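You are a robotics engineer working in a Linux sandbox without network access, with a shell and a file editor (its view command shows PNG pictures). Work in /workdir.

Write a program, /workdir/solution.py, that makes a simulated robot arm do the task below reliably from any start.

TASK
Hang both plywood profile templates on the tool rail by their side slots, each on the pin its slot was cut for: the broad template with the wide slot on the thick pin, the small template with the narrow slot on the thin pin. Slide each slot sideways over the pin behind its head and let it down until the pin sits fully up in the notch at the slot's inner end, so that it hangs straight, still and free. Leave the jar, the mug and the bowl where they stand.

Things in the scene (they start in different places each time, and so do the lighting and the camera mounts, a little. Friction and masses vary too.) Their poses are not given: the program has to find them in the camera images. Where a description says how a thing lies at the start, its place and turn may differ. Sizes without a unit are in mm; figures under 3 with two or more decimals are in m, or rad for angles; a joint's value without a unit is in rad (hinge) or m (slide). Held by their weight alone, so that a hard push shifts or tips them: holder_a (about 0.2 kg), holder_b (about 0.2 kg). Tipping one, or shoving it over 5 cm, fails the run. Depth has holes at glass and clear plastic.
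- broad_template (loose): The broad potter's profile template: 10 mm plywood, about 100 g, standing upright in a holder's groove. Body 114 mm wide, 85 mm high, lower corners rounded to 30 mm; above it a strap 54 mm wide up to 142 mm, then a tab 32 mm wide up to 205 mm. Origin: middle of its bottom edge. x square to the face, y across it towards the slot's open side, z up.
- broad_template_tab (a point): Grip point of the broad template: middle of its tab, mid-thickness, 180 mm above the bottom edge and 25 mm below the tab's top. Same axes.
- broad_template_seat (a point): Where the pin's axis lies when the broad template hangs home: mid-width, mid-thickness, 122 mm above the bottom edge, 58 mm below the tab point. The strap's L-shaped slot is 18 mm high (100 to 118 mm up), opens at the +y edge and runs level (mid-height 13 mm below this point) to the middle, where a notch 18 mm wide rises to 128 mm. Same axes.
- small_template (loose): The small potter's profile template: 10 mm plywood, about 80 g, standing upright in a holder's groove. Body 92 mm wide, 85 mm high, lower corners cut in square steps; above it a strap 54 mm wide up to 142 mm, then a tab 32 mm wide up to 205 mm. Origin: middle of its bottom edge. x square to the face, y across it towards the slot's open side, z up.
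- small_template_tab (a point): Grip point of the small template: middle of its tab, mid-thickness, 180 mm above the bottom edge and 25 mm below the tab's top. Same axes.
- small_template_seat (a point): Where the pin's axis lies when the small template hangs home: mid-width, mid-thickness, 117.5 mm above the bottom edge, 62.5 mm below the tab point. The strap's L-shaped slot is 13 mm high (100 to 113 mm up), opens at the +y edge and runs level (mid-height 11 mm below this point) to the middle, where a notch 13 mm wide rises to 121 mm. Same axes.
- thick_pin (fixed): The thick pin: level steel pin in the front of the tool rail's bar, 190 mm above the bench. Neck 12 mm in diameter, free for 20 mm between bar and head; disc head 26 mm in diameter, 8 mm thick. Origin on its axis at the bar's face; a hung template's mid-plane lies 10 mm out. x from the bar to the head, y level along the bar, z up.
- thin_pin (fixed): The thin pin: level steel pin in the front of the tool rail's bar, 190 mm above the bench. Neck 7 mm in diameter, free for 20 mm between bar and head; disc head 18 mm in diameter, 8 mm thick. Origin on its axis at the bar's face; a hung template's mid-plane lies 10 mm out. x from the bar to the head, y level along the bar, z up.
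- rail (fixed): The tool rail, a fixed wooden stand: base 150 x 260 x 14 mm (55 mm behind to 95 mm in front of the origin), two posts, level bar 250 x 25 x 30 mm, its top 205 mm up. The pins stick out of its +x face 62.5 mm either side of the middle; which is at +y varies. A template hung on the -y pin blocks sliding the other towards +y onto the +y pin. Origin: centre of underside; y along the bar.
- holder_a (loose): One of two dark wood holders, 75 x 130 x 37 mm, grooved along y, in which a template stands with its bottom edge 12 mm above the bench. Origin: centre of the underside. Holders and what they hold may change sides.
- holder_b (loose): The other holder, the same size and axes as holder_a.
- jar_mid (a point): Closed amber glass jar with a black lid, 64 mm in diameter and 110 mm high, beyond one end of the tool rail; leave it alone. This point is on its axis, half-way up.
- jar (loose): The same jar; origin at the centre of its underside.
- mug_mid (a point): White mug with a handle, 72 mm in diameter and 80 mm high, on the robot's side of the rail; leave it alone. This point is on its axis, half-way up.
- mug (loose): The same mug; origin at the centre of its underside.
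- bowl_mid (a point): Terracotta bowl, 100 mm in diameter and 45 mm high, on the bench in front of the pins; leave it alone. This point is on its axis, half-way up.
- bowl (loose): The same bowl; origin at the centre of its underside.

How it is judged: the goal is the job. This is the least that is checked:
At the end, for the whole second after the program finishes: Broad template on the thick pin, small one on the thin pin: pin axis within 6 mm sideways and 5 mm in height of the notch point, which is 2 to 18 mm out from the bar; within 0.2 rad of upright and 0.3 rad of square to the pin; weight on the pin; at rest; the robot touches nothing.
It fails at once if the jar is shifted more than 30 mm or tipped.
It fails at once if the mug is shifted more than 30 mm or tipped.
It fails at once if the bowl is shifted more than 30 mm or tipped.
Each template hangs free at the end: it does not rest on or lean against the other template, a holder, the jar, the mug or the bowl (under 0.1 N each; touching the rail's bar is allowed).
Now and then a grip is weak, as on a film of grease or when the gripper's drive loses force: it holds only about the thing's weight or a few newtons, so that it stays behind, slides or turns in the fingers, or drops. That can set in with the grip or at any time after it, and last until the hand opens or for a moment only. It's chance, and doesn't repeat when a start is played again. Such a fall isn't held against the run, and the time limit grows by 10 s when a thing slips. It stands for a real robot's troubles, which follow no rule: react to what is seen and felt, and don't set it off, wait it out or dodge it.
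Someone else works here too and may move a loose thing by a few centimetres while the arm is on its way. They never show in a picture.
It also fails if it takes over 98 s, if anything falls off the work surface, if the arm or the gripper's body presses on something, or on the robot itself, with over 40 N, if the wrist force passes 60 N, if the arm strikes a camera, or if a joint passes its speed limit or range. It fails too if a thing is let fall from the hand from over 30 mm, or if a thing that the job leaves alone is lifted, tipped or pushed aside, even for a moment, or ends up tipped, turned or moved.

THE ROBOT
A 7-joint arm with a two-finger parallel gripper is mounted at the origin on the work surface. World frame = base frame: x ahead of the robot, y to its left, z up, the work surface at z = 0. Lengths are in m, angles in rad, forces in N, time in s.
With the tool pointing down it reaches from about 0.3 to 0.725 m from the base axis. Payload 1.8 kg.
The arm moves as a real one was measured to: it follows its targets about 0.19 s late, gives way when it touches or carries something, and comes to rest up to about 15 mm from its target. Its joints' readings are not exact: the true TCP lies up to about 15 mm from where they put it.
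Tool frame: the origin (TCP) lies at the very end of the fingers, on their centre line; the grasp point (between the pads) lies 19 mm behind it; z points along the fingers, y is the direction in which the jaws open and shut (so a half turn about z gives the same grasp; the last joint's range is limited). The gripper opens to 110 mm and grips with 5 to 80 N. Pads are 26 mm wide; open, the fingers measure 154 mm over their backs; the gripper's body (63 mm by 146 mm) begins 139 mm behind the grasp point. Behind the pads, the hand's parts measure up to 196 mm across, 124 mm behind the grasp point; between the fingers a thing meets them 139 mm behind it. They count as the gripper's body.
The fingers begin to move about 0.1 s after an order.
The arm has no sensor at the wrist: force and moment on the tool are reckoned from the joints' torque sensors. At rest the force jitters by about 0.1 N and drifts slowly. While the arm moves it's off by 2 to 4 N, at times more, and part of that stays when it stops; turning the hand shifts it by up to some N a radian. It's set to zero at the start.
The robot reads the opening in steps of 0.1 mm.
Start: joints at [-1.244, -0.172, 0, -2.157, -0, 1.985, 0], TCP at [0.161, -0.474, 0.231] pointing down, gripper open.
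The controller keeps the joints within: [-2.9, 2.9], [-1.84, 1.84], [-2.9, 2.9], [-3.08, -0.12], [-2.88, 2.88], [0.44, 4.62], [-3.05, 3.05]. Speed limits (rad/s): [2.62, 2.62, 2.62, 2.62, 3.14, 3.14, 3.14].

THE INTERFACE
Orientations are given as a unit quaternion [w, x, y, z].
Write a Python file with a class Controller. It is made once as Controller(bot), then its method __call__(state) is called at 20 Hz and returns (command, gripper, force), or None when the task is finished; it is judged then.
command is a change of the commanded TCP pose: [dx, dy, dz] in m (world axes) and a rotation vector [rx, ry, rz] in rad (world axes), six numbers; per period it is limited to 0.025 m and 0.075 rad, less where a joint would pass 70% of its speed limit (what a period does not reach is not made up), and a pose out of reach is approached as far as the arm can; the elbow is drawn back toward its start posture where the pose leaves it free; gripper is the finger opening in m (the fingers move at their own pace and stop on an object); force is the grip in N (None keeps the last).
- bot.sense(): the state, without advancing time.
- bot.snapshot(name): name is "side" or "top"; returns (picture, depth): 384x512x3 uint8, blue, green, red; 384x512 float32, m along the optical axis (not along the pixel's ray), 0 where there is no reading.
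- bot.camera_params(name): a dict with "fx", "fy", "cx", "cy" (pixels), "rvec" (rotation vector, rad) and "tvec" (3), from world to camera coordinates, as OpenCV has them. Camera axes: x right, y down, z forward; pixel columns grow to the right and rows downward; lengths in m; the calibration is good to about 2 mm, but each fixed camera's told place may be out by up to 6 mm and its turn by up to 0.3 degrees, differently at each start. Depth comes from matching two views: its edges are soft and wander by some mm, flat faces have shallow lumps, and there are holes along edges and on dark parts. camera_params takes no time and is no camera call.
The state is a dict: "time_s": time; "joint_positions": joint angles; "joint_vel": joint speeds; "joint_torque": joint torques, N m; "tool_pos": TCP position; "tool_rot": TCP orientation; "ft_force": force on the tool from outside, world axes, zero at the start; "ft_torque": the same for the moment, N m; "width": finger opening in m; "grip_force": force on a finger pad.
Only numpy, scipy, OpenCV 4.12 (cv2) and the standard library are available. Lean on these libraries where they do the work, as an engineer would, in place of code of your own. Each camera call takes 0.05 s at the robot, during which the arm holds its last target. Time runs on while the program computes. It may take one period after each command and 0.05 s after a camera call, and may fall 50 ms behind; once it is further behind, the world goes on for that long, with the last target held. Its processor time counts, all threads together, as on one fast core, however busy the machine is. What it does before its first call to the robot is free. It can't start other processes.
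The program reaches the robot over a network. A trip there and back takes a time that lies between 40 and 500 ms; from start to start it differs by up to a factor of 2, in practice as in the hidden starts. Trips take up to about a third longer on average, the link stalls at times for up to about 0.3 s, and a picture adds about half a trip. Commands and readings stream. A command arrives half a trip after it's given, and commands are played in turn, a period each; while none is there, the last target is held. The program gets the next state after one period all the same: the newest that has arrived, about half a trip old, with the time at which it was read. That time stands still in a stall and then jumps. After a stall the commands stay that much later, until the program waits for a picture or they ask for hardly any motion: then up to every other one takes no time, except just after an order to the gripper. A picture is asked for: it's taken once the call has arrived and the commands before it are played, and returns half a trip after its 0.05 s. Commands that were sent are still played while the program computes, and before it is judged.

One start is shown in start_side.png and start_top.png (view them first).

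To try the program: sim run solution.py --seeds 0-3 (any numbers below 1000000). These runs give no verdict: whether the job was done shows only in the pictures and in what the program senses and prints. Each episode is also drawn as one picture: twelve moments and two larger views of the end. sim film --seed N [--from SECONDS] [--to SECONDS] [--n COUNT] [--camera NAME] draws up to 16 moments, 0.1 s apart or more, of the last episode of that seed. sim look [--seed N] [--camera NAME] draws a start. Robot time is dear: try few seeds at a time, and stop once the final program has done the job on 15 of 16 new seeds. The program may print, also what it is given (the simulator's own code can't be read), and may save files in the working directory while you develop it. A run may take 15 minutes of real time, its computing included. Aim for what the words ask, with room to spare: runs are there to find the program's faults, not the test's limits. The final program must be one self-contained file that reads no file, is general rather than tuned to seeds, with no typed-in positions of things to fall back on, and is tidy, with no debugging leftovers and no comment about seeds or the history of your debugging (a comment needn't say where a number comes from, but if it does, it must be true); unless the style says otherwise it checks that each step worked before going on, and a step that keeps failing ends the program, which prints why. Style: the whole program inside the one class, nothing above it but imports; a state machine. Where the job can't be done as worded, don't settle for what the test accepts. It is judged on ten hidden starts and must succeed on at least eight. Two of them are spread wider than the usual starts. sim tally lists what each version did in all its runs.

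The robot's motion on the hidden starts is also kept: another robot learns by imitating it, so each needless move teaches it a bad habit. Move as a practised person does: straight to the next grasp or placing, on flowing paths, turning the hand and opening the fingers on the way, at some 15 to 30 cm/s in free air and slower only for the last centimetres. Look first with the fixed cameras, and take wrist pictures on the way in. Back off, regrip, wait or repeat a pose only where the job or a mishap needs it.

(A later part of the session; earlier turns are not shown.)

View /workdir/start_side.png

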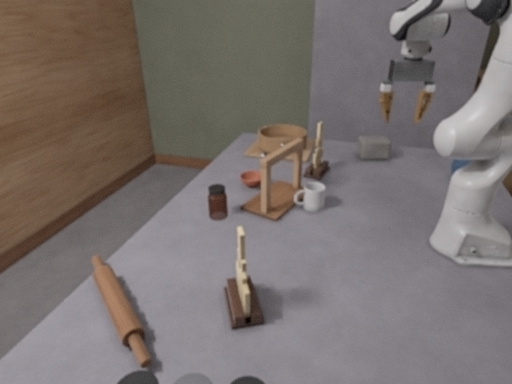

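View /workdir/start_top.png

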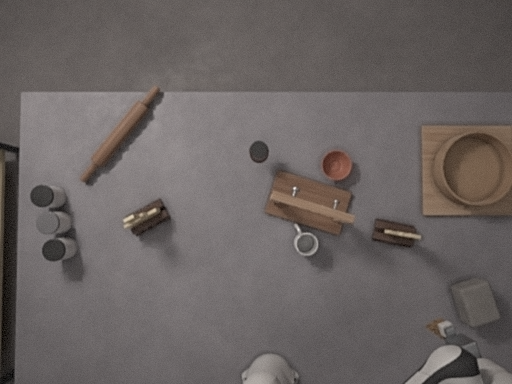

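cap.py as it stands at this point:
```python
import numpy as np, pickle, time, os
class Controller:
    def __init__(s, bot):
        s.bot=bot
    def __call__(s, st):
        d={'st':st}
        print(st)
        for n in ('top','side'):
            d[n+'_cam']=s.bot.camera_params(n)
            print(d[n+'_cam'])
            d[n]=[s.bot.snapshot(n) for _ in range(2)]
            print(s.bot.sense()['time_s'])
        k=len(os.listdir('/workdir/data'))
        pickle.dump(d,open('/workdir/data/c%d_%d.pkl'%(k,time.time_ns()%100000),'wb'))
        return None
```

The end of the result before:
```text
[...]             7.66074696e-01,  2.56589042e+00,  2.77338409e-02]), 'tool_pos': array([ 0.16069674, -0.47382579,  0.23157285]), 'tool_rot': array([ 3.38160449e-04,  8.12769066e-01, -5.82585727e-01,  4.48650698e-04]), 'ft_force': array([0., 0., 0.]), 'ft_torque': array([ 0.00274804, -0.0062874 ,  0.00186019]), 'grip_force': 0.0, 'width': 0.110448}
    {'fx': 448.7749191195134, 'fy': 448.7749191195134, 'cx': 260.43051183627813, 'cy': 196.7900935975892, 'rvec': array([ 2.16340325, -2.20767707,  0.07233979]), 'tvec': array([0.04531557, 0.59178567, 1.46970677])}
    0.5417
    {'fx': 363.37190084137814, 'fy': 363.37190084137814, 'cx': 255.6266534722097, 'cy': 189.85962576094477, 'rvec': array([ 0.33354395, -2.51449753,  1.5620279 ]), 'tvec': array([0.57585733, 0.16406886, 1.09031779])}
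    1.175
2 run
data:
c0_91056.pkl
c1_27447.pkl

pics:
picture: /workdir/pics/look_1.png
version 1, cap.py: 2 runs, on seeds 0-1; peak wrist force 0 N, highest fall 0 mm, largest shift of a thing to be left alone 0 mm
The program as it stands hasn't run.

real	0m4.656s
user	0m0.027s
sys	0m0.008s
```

```bash
cd /workdir; cat > viz.py <<'E'
import pickle,glob,cv2,numpy as np
from scipy.spatial.transform import Rotation as R
def cloud(dep,c):
    v,u=np.mgrid[:384,:512]
    p=np.dstack([(u-c['cx'])/c['fx']*dep,(v-c['cy'])/c['fy']*dep,dep])
    Rm=R.from_rotvec(c['rvec']).as_matrix()
    return (p-c['tvec'])@Rm
if __name__=='__main__':
  f=sorted(glob.glob('data/c0*'))[0]
  d=pickle.load(open(f,'rb'))
  for n in('top','side'):
    im,dep=d[n][0];c=d[n+'_cam']
    print(-R.from_rotvec(c['rvec']).as_matrix().T@c['tvec'])
    P=cloud(dep,c)
    z=cv2.applyColorMap(np.clip((P[...,2]+.02)/.26*255,0,255).astype(np.uint8),cv2.COLORMAP_TURBO);z[dep==0]=0
    sl=np.s_[130:280,100:440] if n=='top' else np.s_[110:340,190:350]
    a=[cv2.resize(x[sl],None,fx=5,fy=5,interpolation=cv2.INTER_NEAREST) for x in(im,z)]
    cv2.imwrite(n+'.png',np.vstack(a) if n=='top' else np.hstack(a))
    d2=d[n][1][1]; m=(dep>0)&(d2>0); print(np.std((dep-d2)[m]),np.median(np.abs(dep-d2)[m]), np.std(im.astype(float)-d[n][1][0]))
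E
python3 viz.py
```

View /workdir/top.png

View /workdir/side.png

View /workdir/pics/look_1.png

```text
[0.49090128 0.03120884 1.50676597]
0.007945464 0.0042556524 4.318503170385488
[0.29453191 1.02572394 0.63911226]
0.012014477 0.0038940907 2.3599779325328156
```

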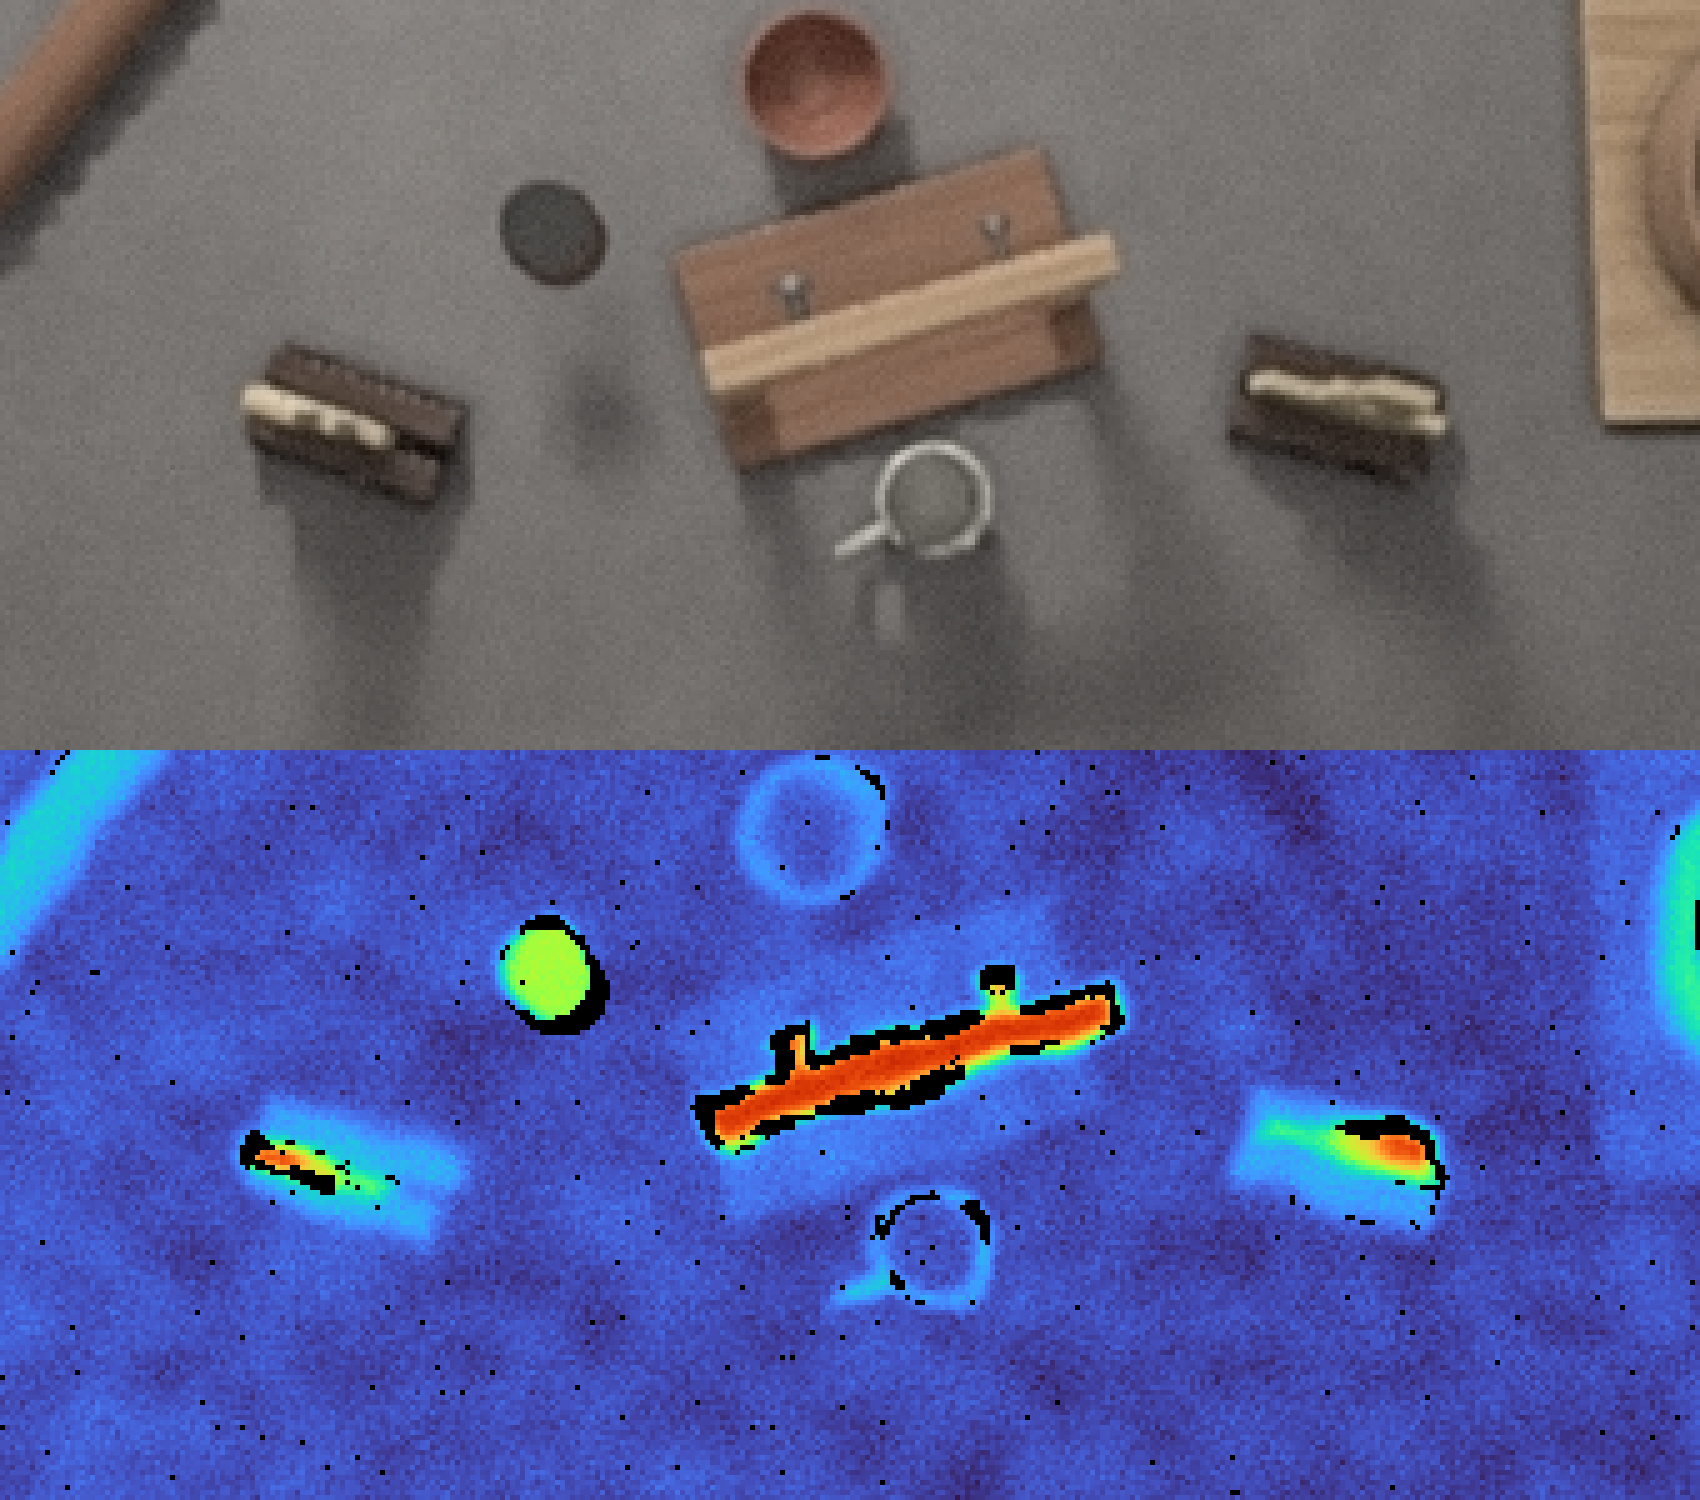

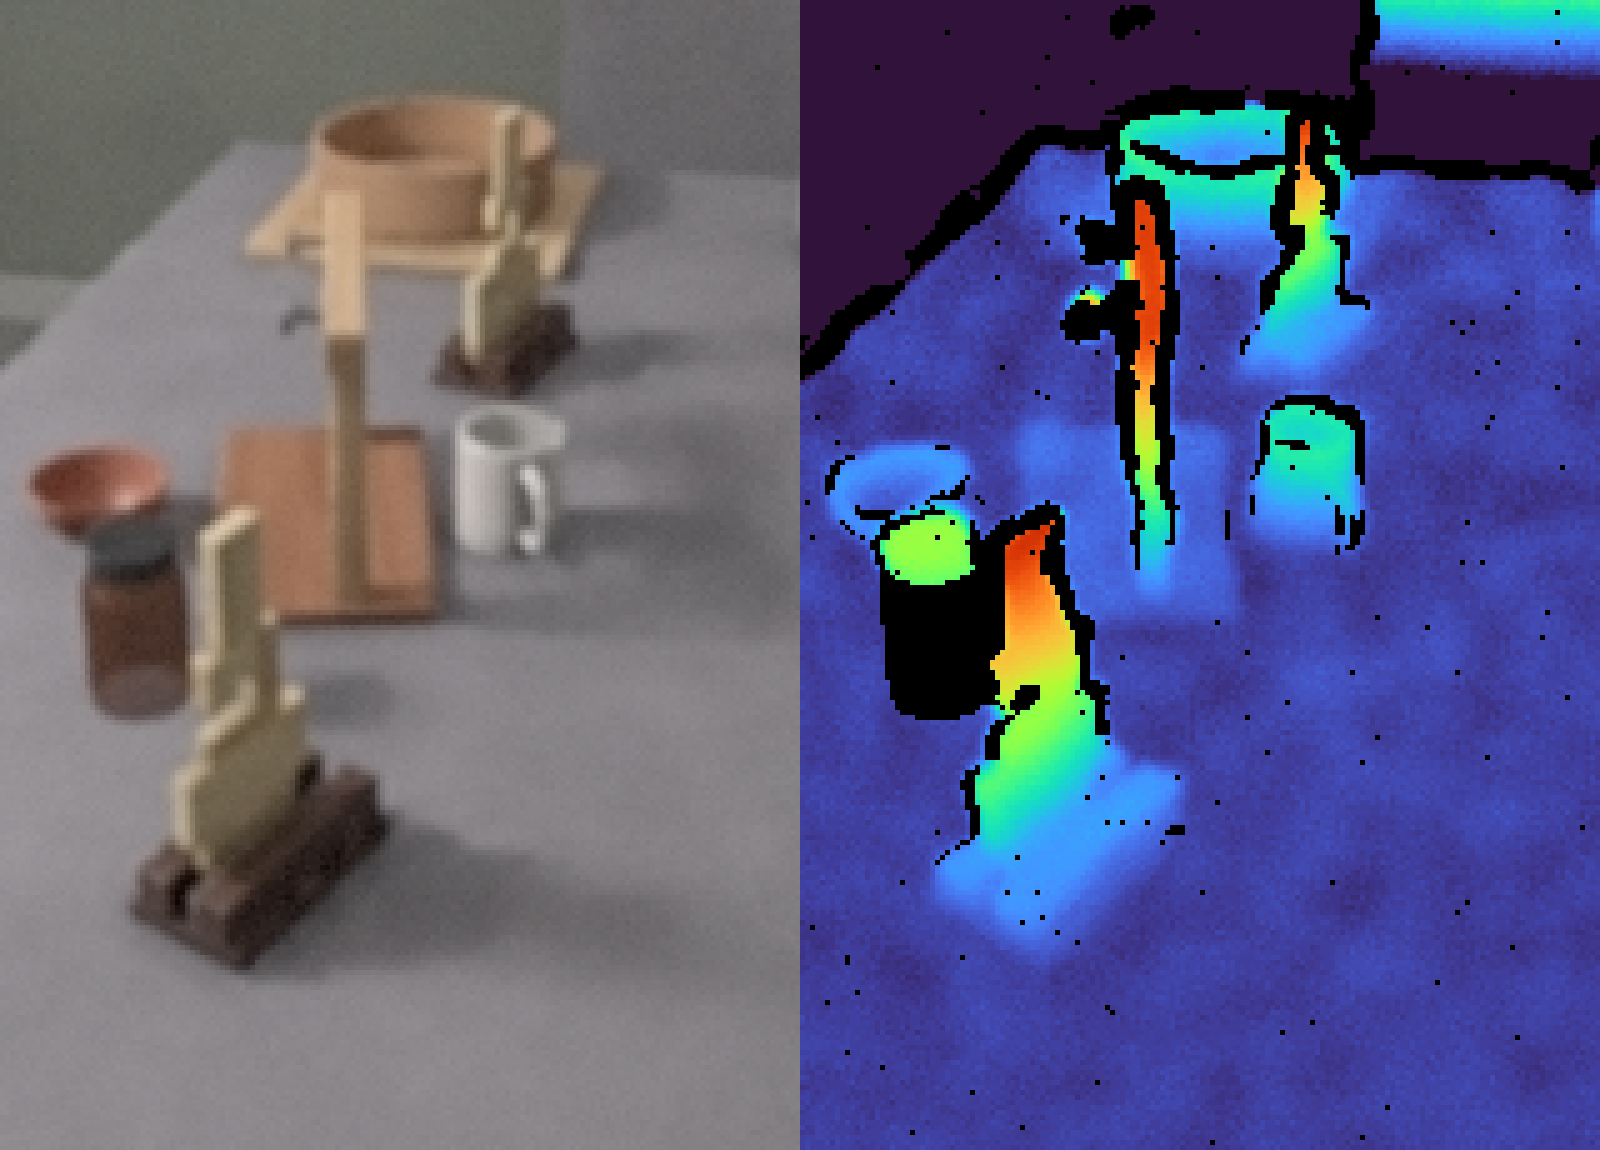

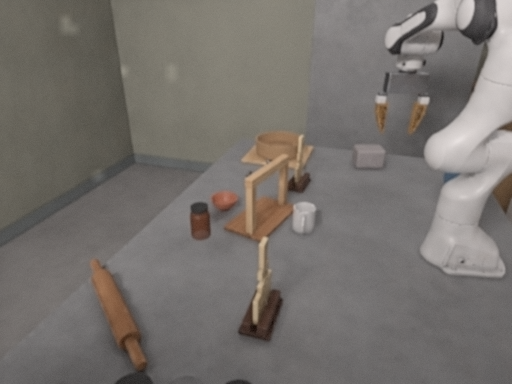

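```bash
cd /workdir; mv data/c0* data/s0.pkl; mv data/c1* data/s1.pkl; sed -i '/print/d; s/range(2)/range(1)/' cap.py; for s in $(seq 2 15); do sim run cap.py --seeds $s | head -1; mv data/c*.pkl data/s$s.pkl; done
cat > mont.py <<'E'
import pickle,cv2,numpy as np
T=[];S=[]
for s in range(16):
    d=pickle.load(open(f'data/s{s}.pkl','rb'))
    T.append(cv2.resize(d['top'][0][0][110:300,90:460],None,fx=1.4,fy=1.4,interpolation=cv2.INTER_CUBIC));S.append(cv2.resize(d['side'][0][0][100:370,170:370],None,fx=2,fy=2,interpolation=cv2.INTER_CUBIC))
cv2.imwrite('top.png',np.vstack([np.hstack(T[i:i+4]) for i in range(0,16,4)]))
cv2.imwrite('side.png',np.vstack([np.hstack(S[i:i+4]) for i in range(0,16,4)]))
E
python3 mont.py
```

View /workdir/top.png

View /workdir/side.png

```text
seed 2: ran (1.99 s)
seed 3: ran (1.9 s)
seed 4: ran (2.02 s)
seed 5: ran (1.82 s)
seed 6: ran (1.96 s)
seed 7: ran (1.87 s)
seed 8: ran (1.83 s)
seed 9: ran (2.03 s)
seed 10: ran (1.77 s)
seed 11: ran (1.84 s)
seed 12: ran (1.93 s)
seed 13: ran (1.96 s)
seed 14: ran (1.94 s)
seed 15: ran (1.73 s)
```

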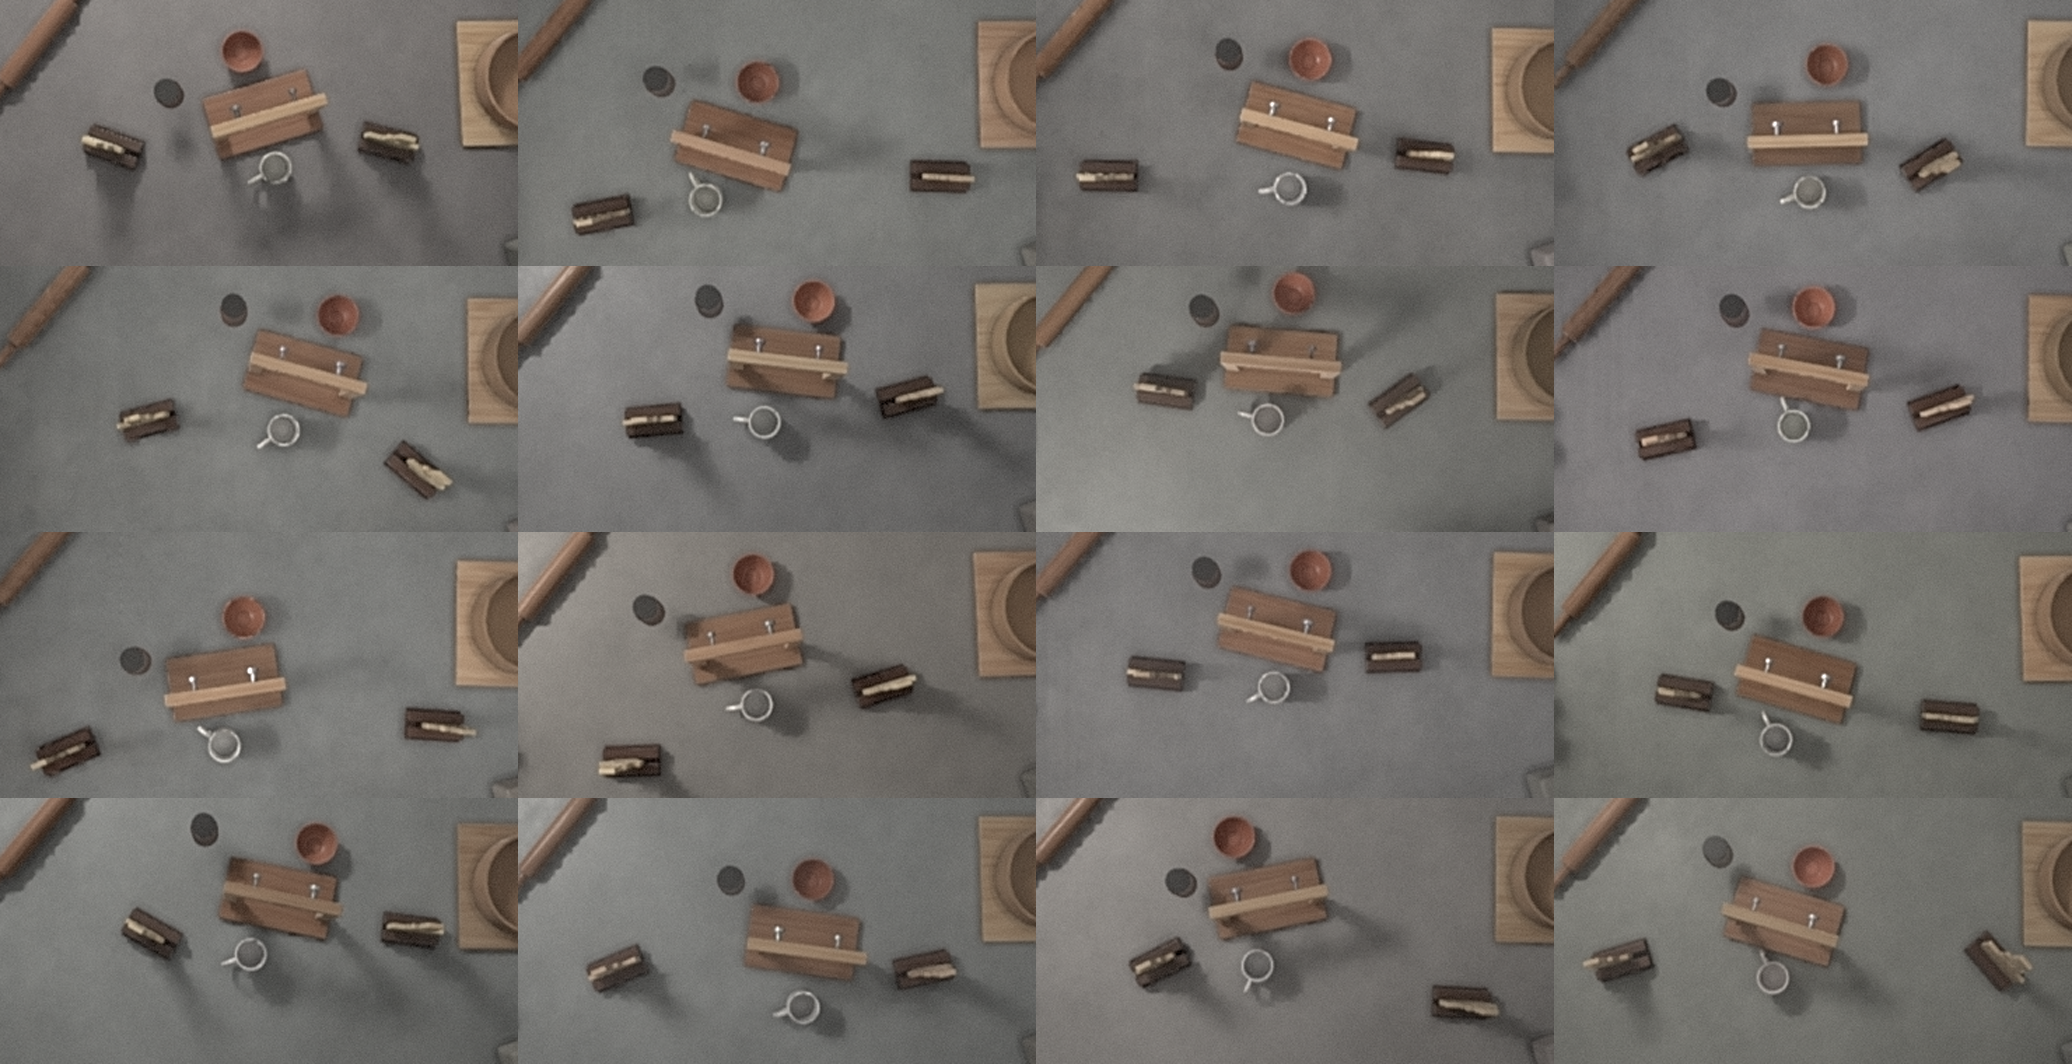

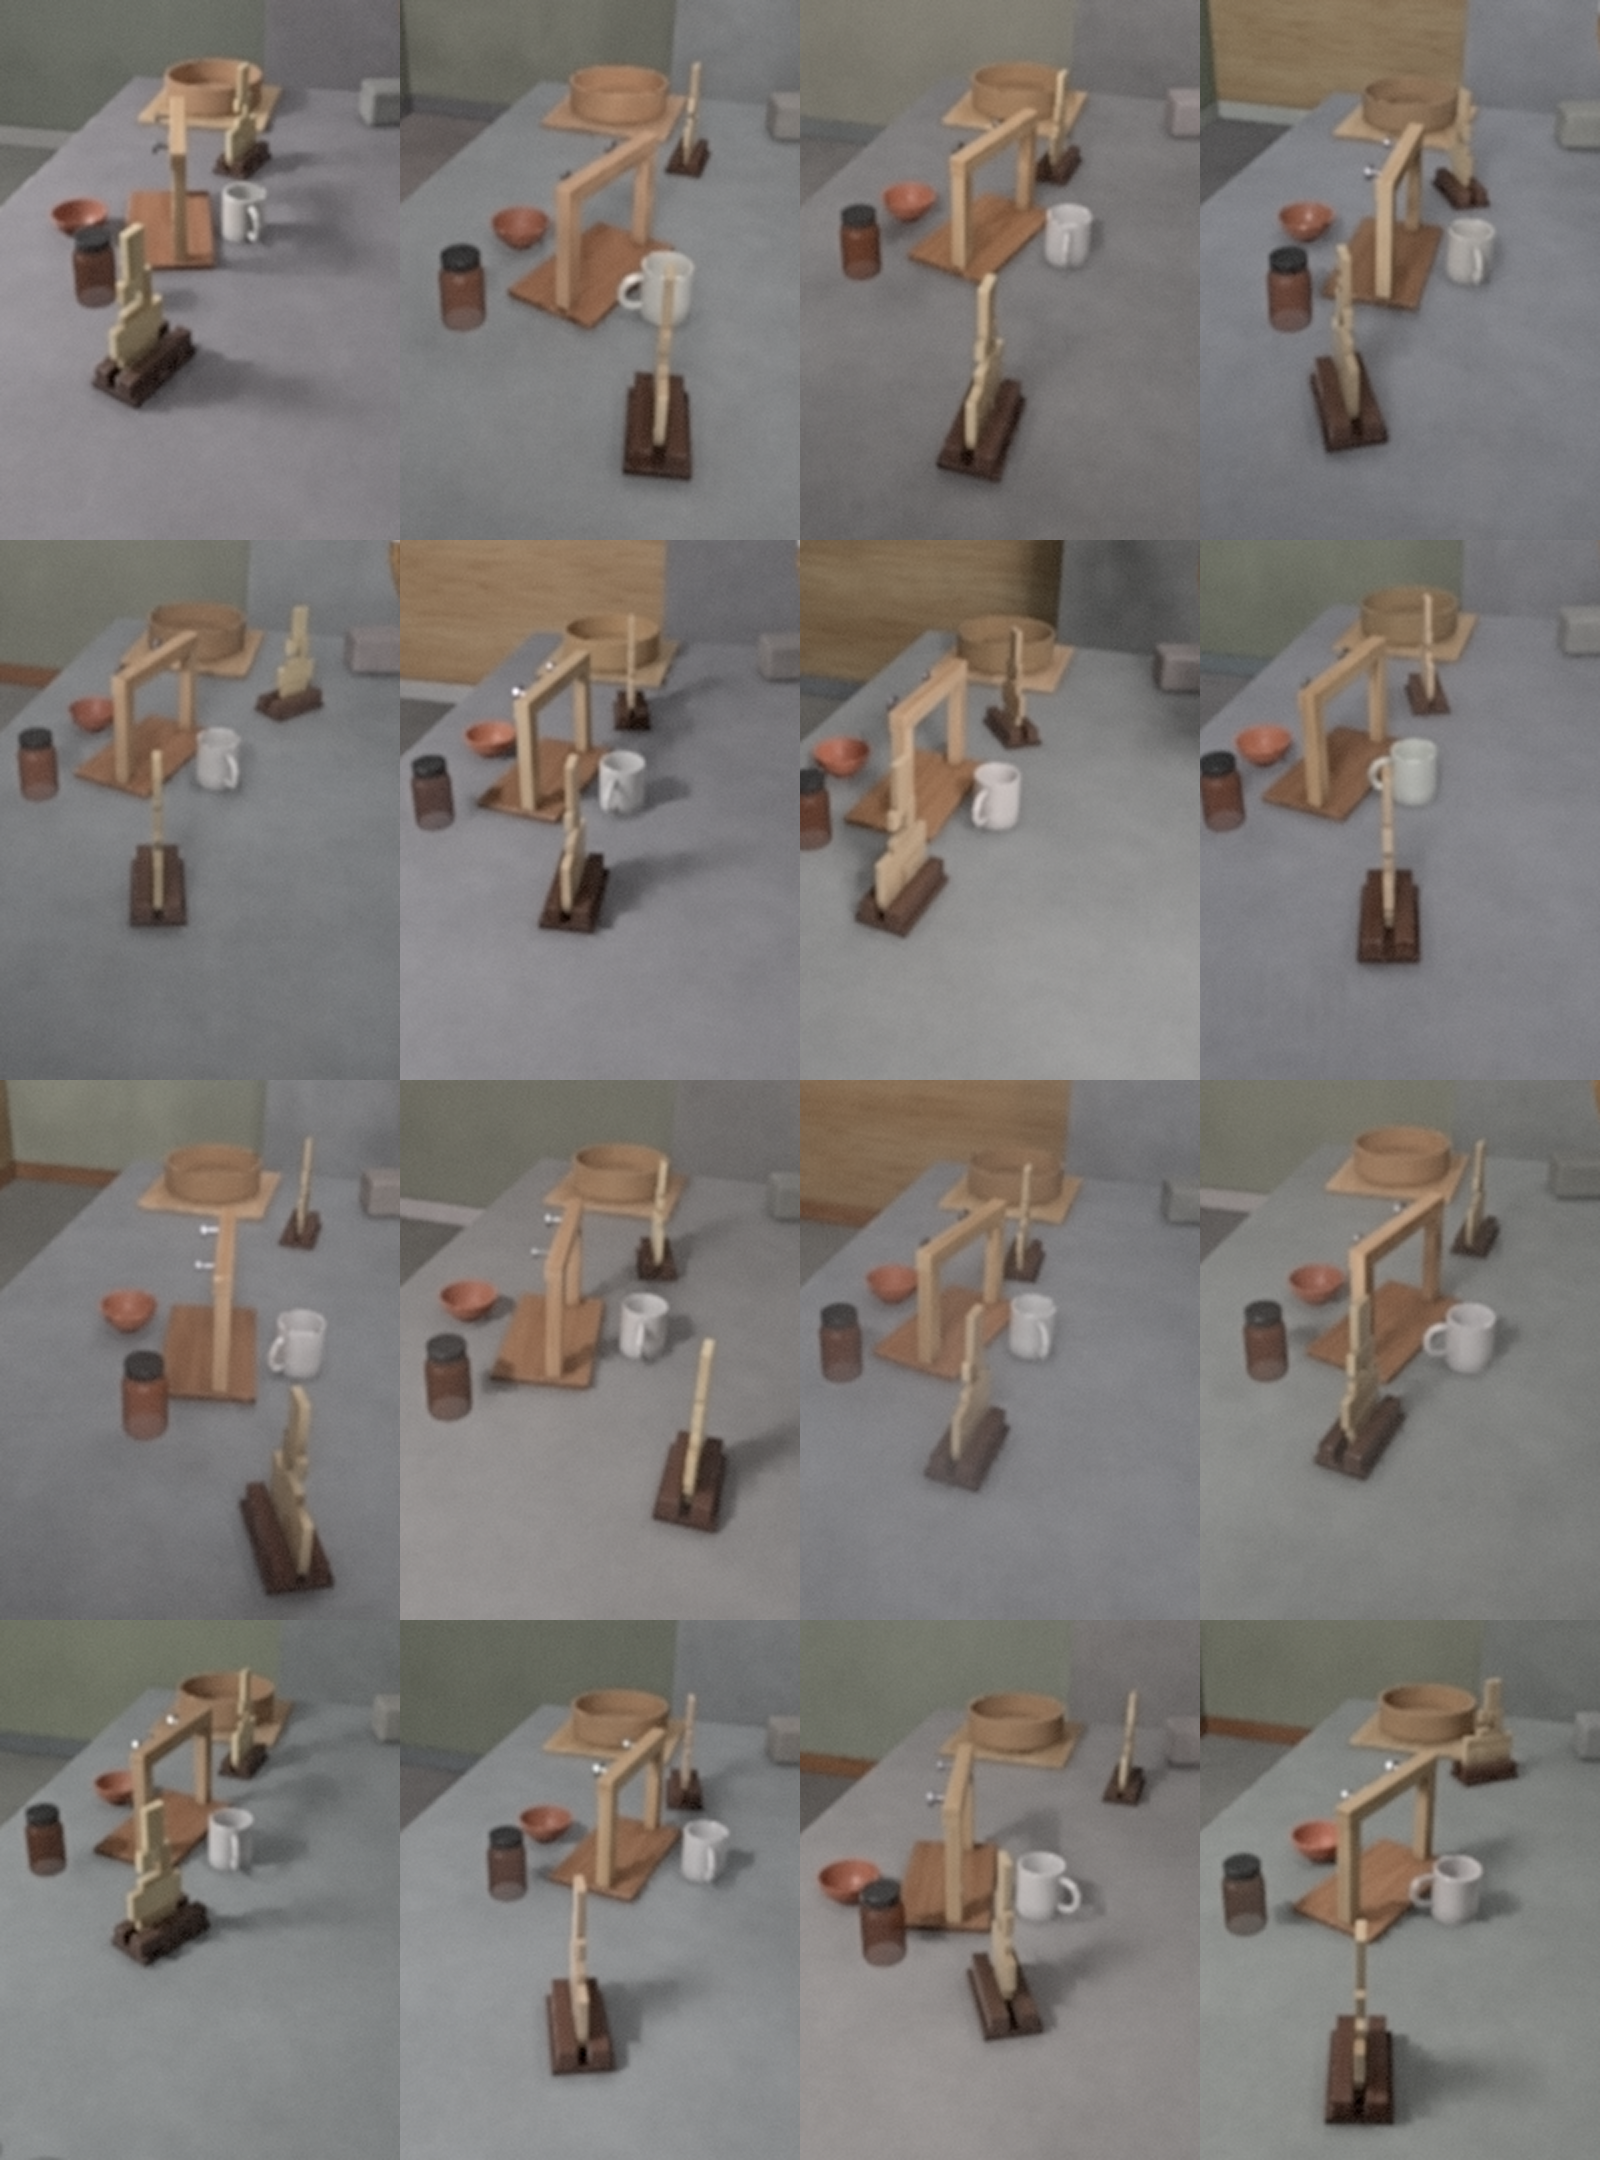

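```bash
cd /workdir; cat > mont2.py <<'E'
import pickle,cv2,numpy as np
from viz import cloud
T=[];S=[]
for s in (0,6,7,10,15):
    d=pickle.load(open(f'data/s{s}.pkl','rb'))
    for n,L,sl,f in(('top',T,np.s_[140:270,100:450],2),('side',S,np.s_[110:370,190:350],2.5)):
        im,dep=d[n][0];im=im.astype(np.float32);P=cloud(dep,d[n+'_cam'])
        m=(np.abs(P[...,2])<.01)&(dep>0)
        w=np.median(im[m],0);print(n,w);im=im/w*120
        B,G,R=im.transpose(2,0,1)
        a=[im]+[np.dstack([x]*3) for x in((G-B)*5+40,(R-G)*4+40)]
        a=[cv2.resize(np.clip(x[sl],0,255).astype(np.uint8),None,fx=f,fy=f,interpolation=cv2.INTER_CUBIC) for x in a]
        L.append(np.hstack(a) if n=='top' else np.vstack(a))
cv2.imwrite('top.png',np.vstack(T));cv2.imwrite('side.png',np.hstack(S))
E
python3 mont2.py
```

View /workdir/top.png

View /workdir/side.png

```text
top [100. 103. 106.]
side [131. 127. 131.]
top [114. 118. 120.]
side [141. 141. 142.]
top [113. 113. 117.]
side [129. 125. 125.]
top [109. 111. 113.]
side [127. 124. 124.]
top [102. 107. 107.]
side [128. 131. 129.]
```

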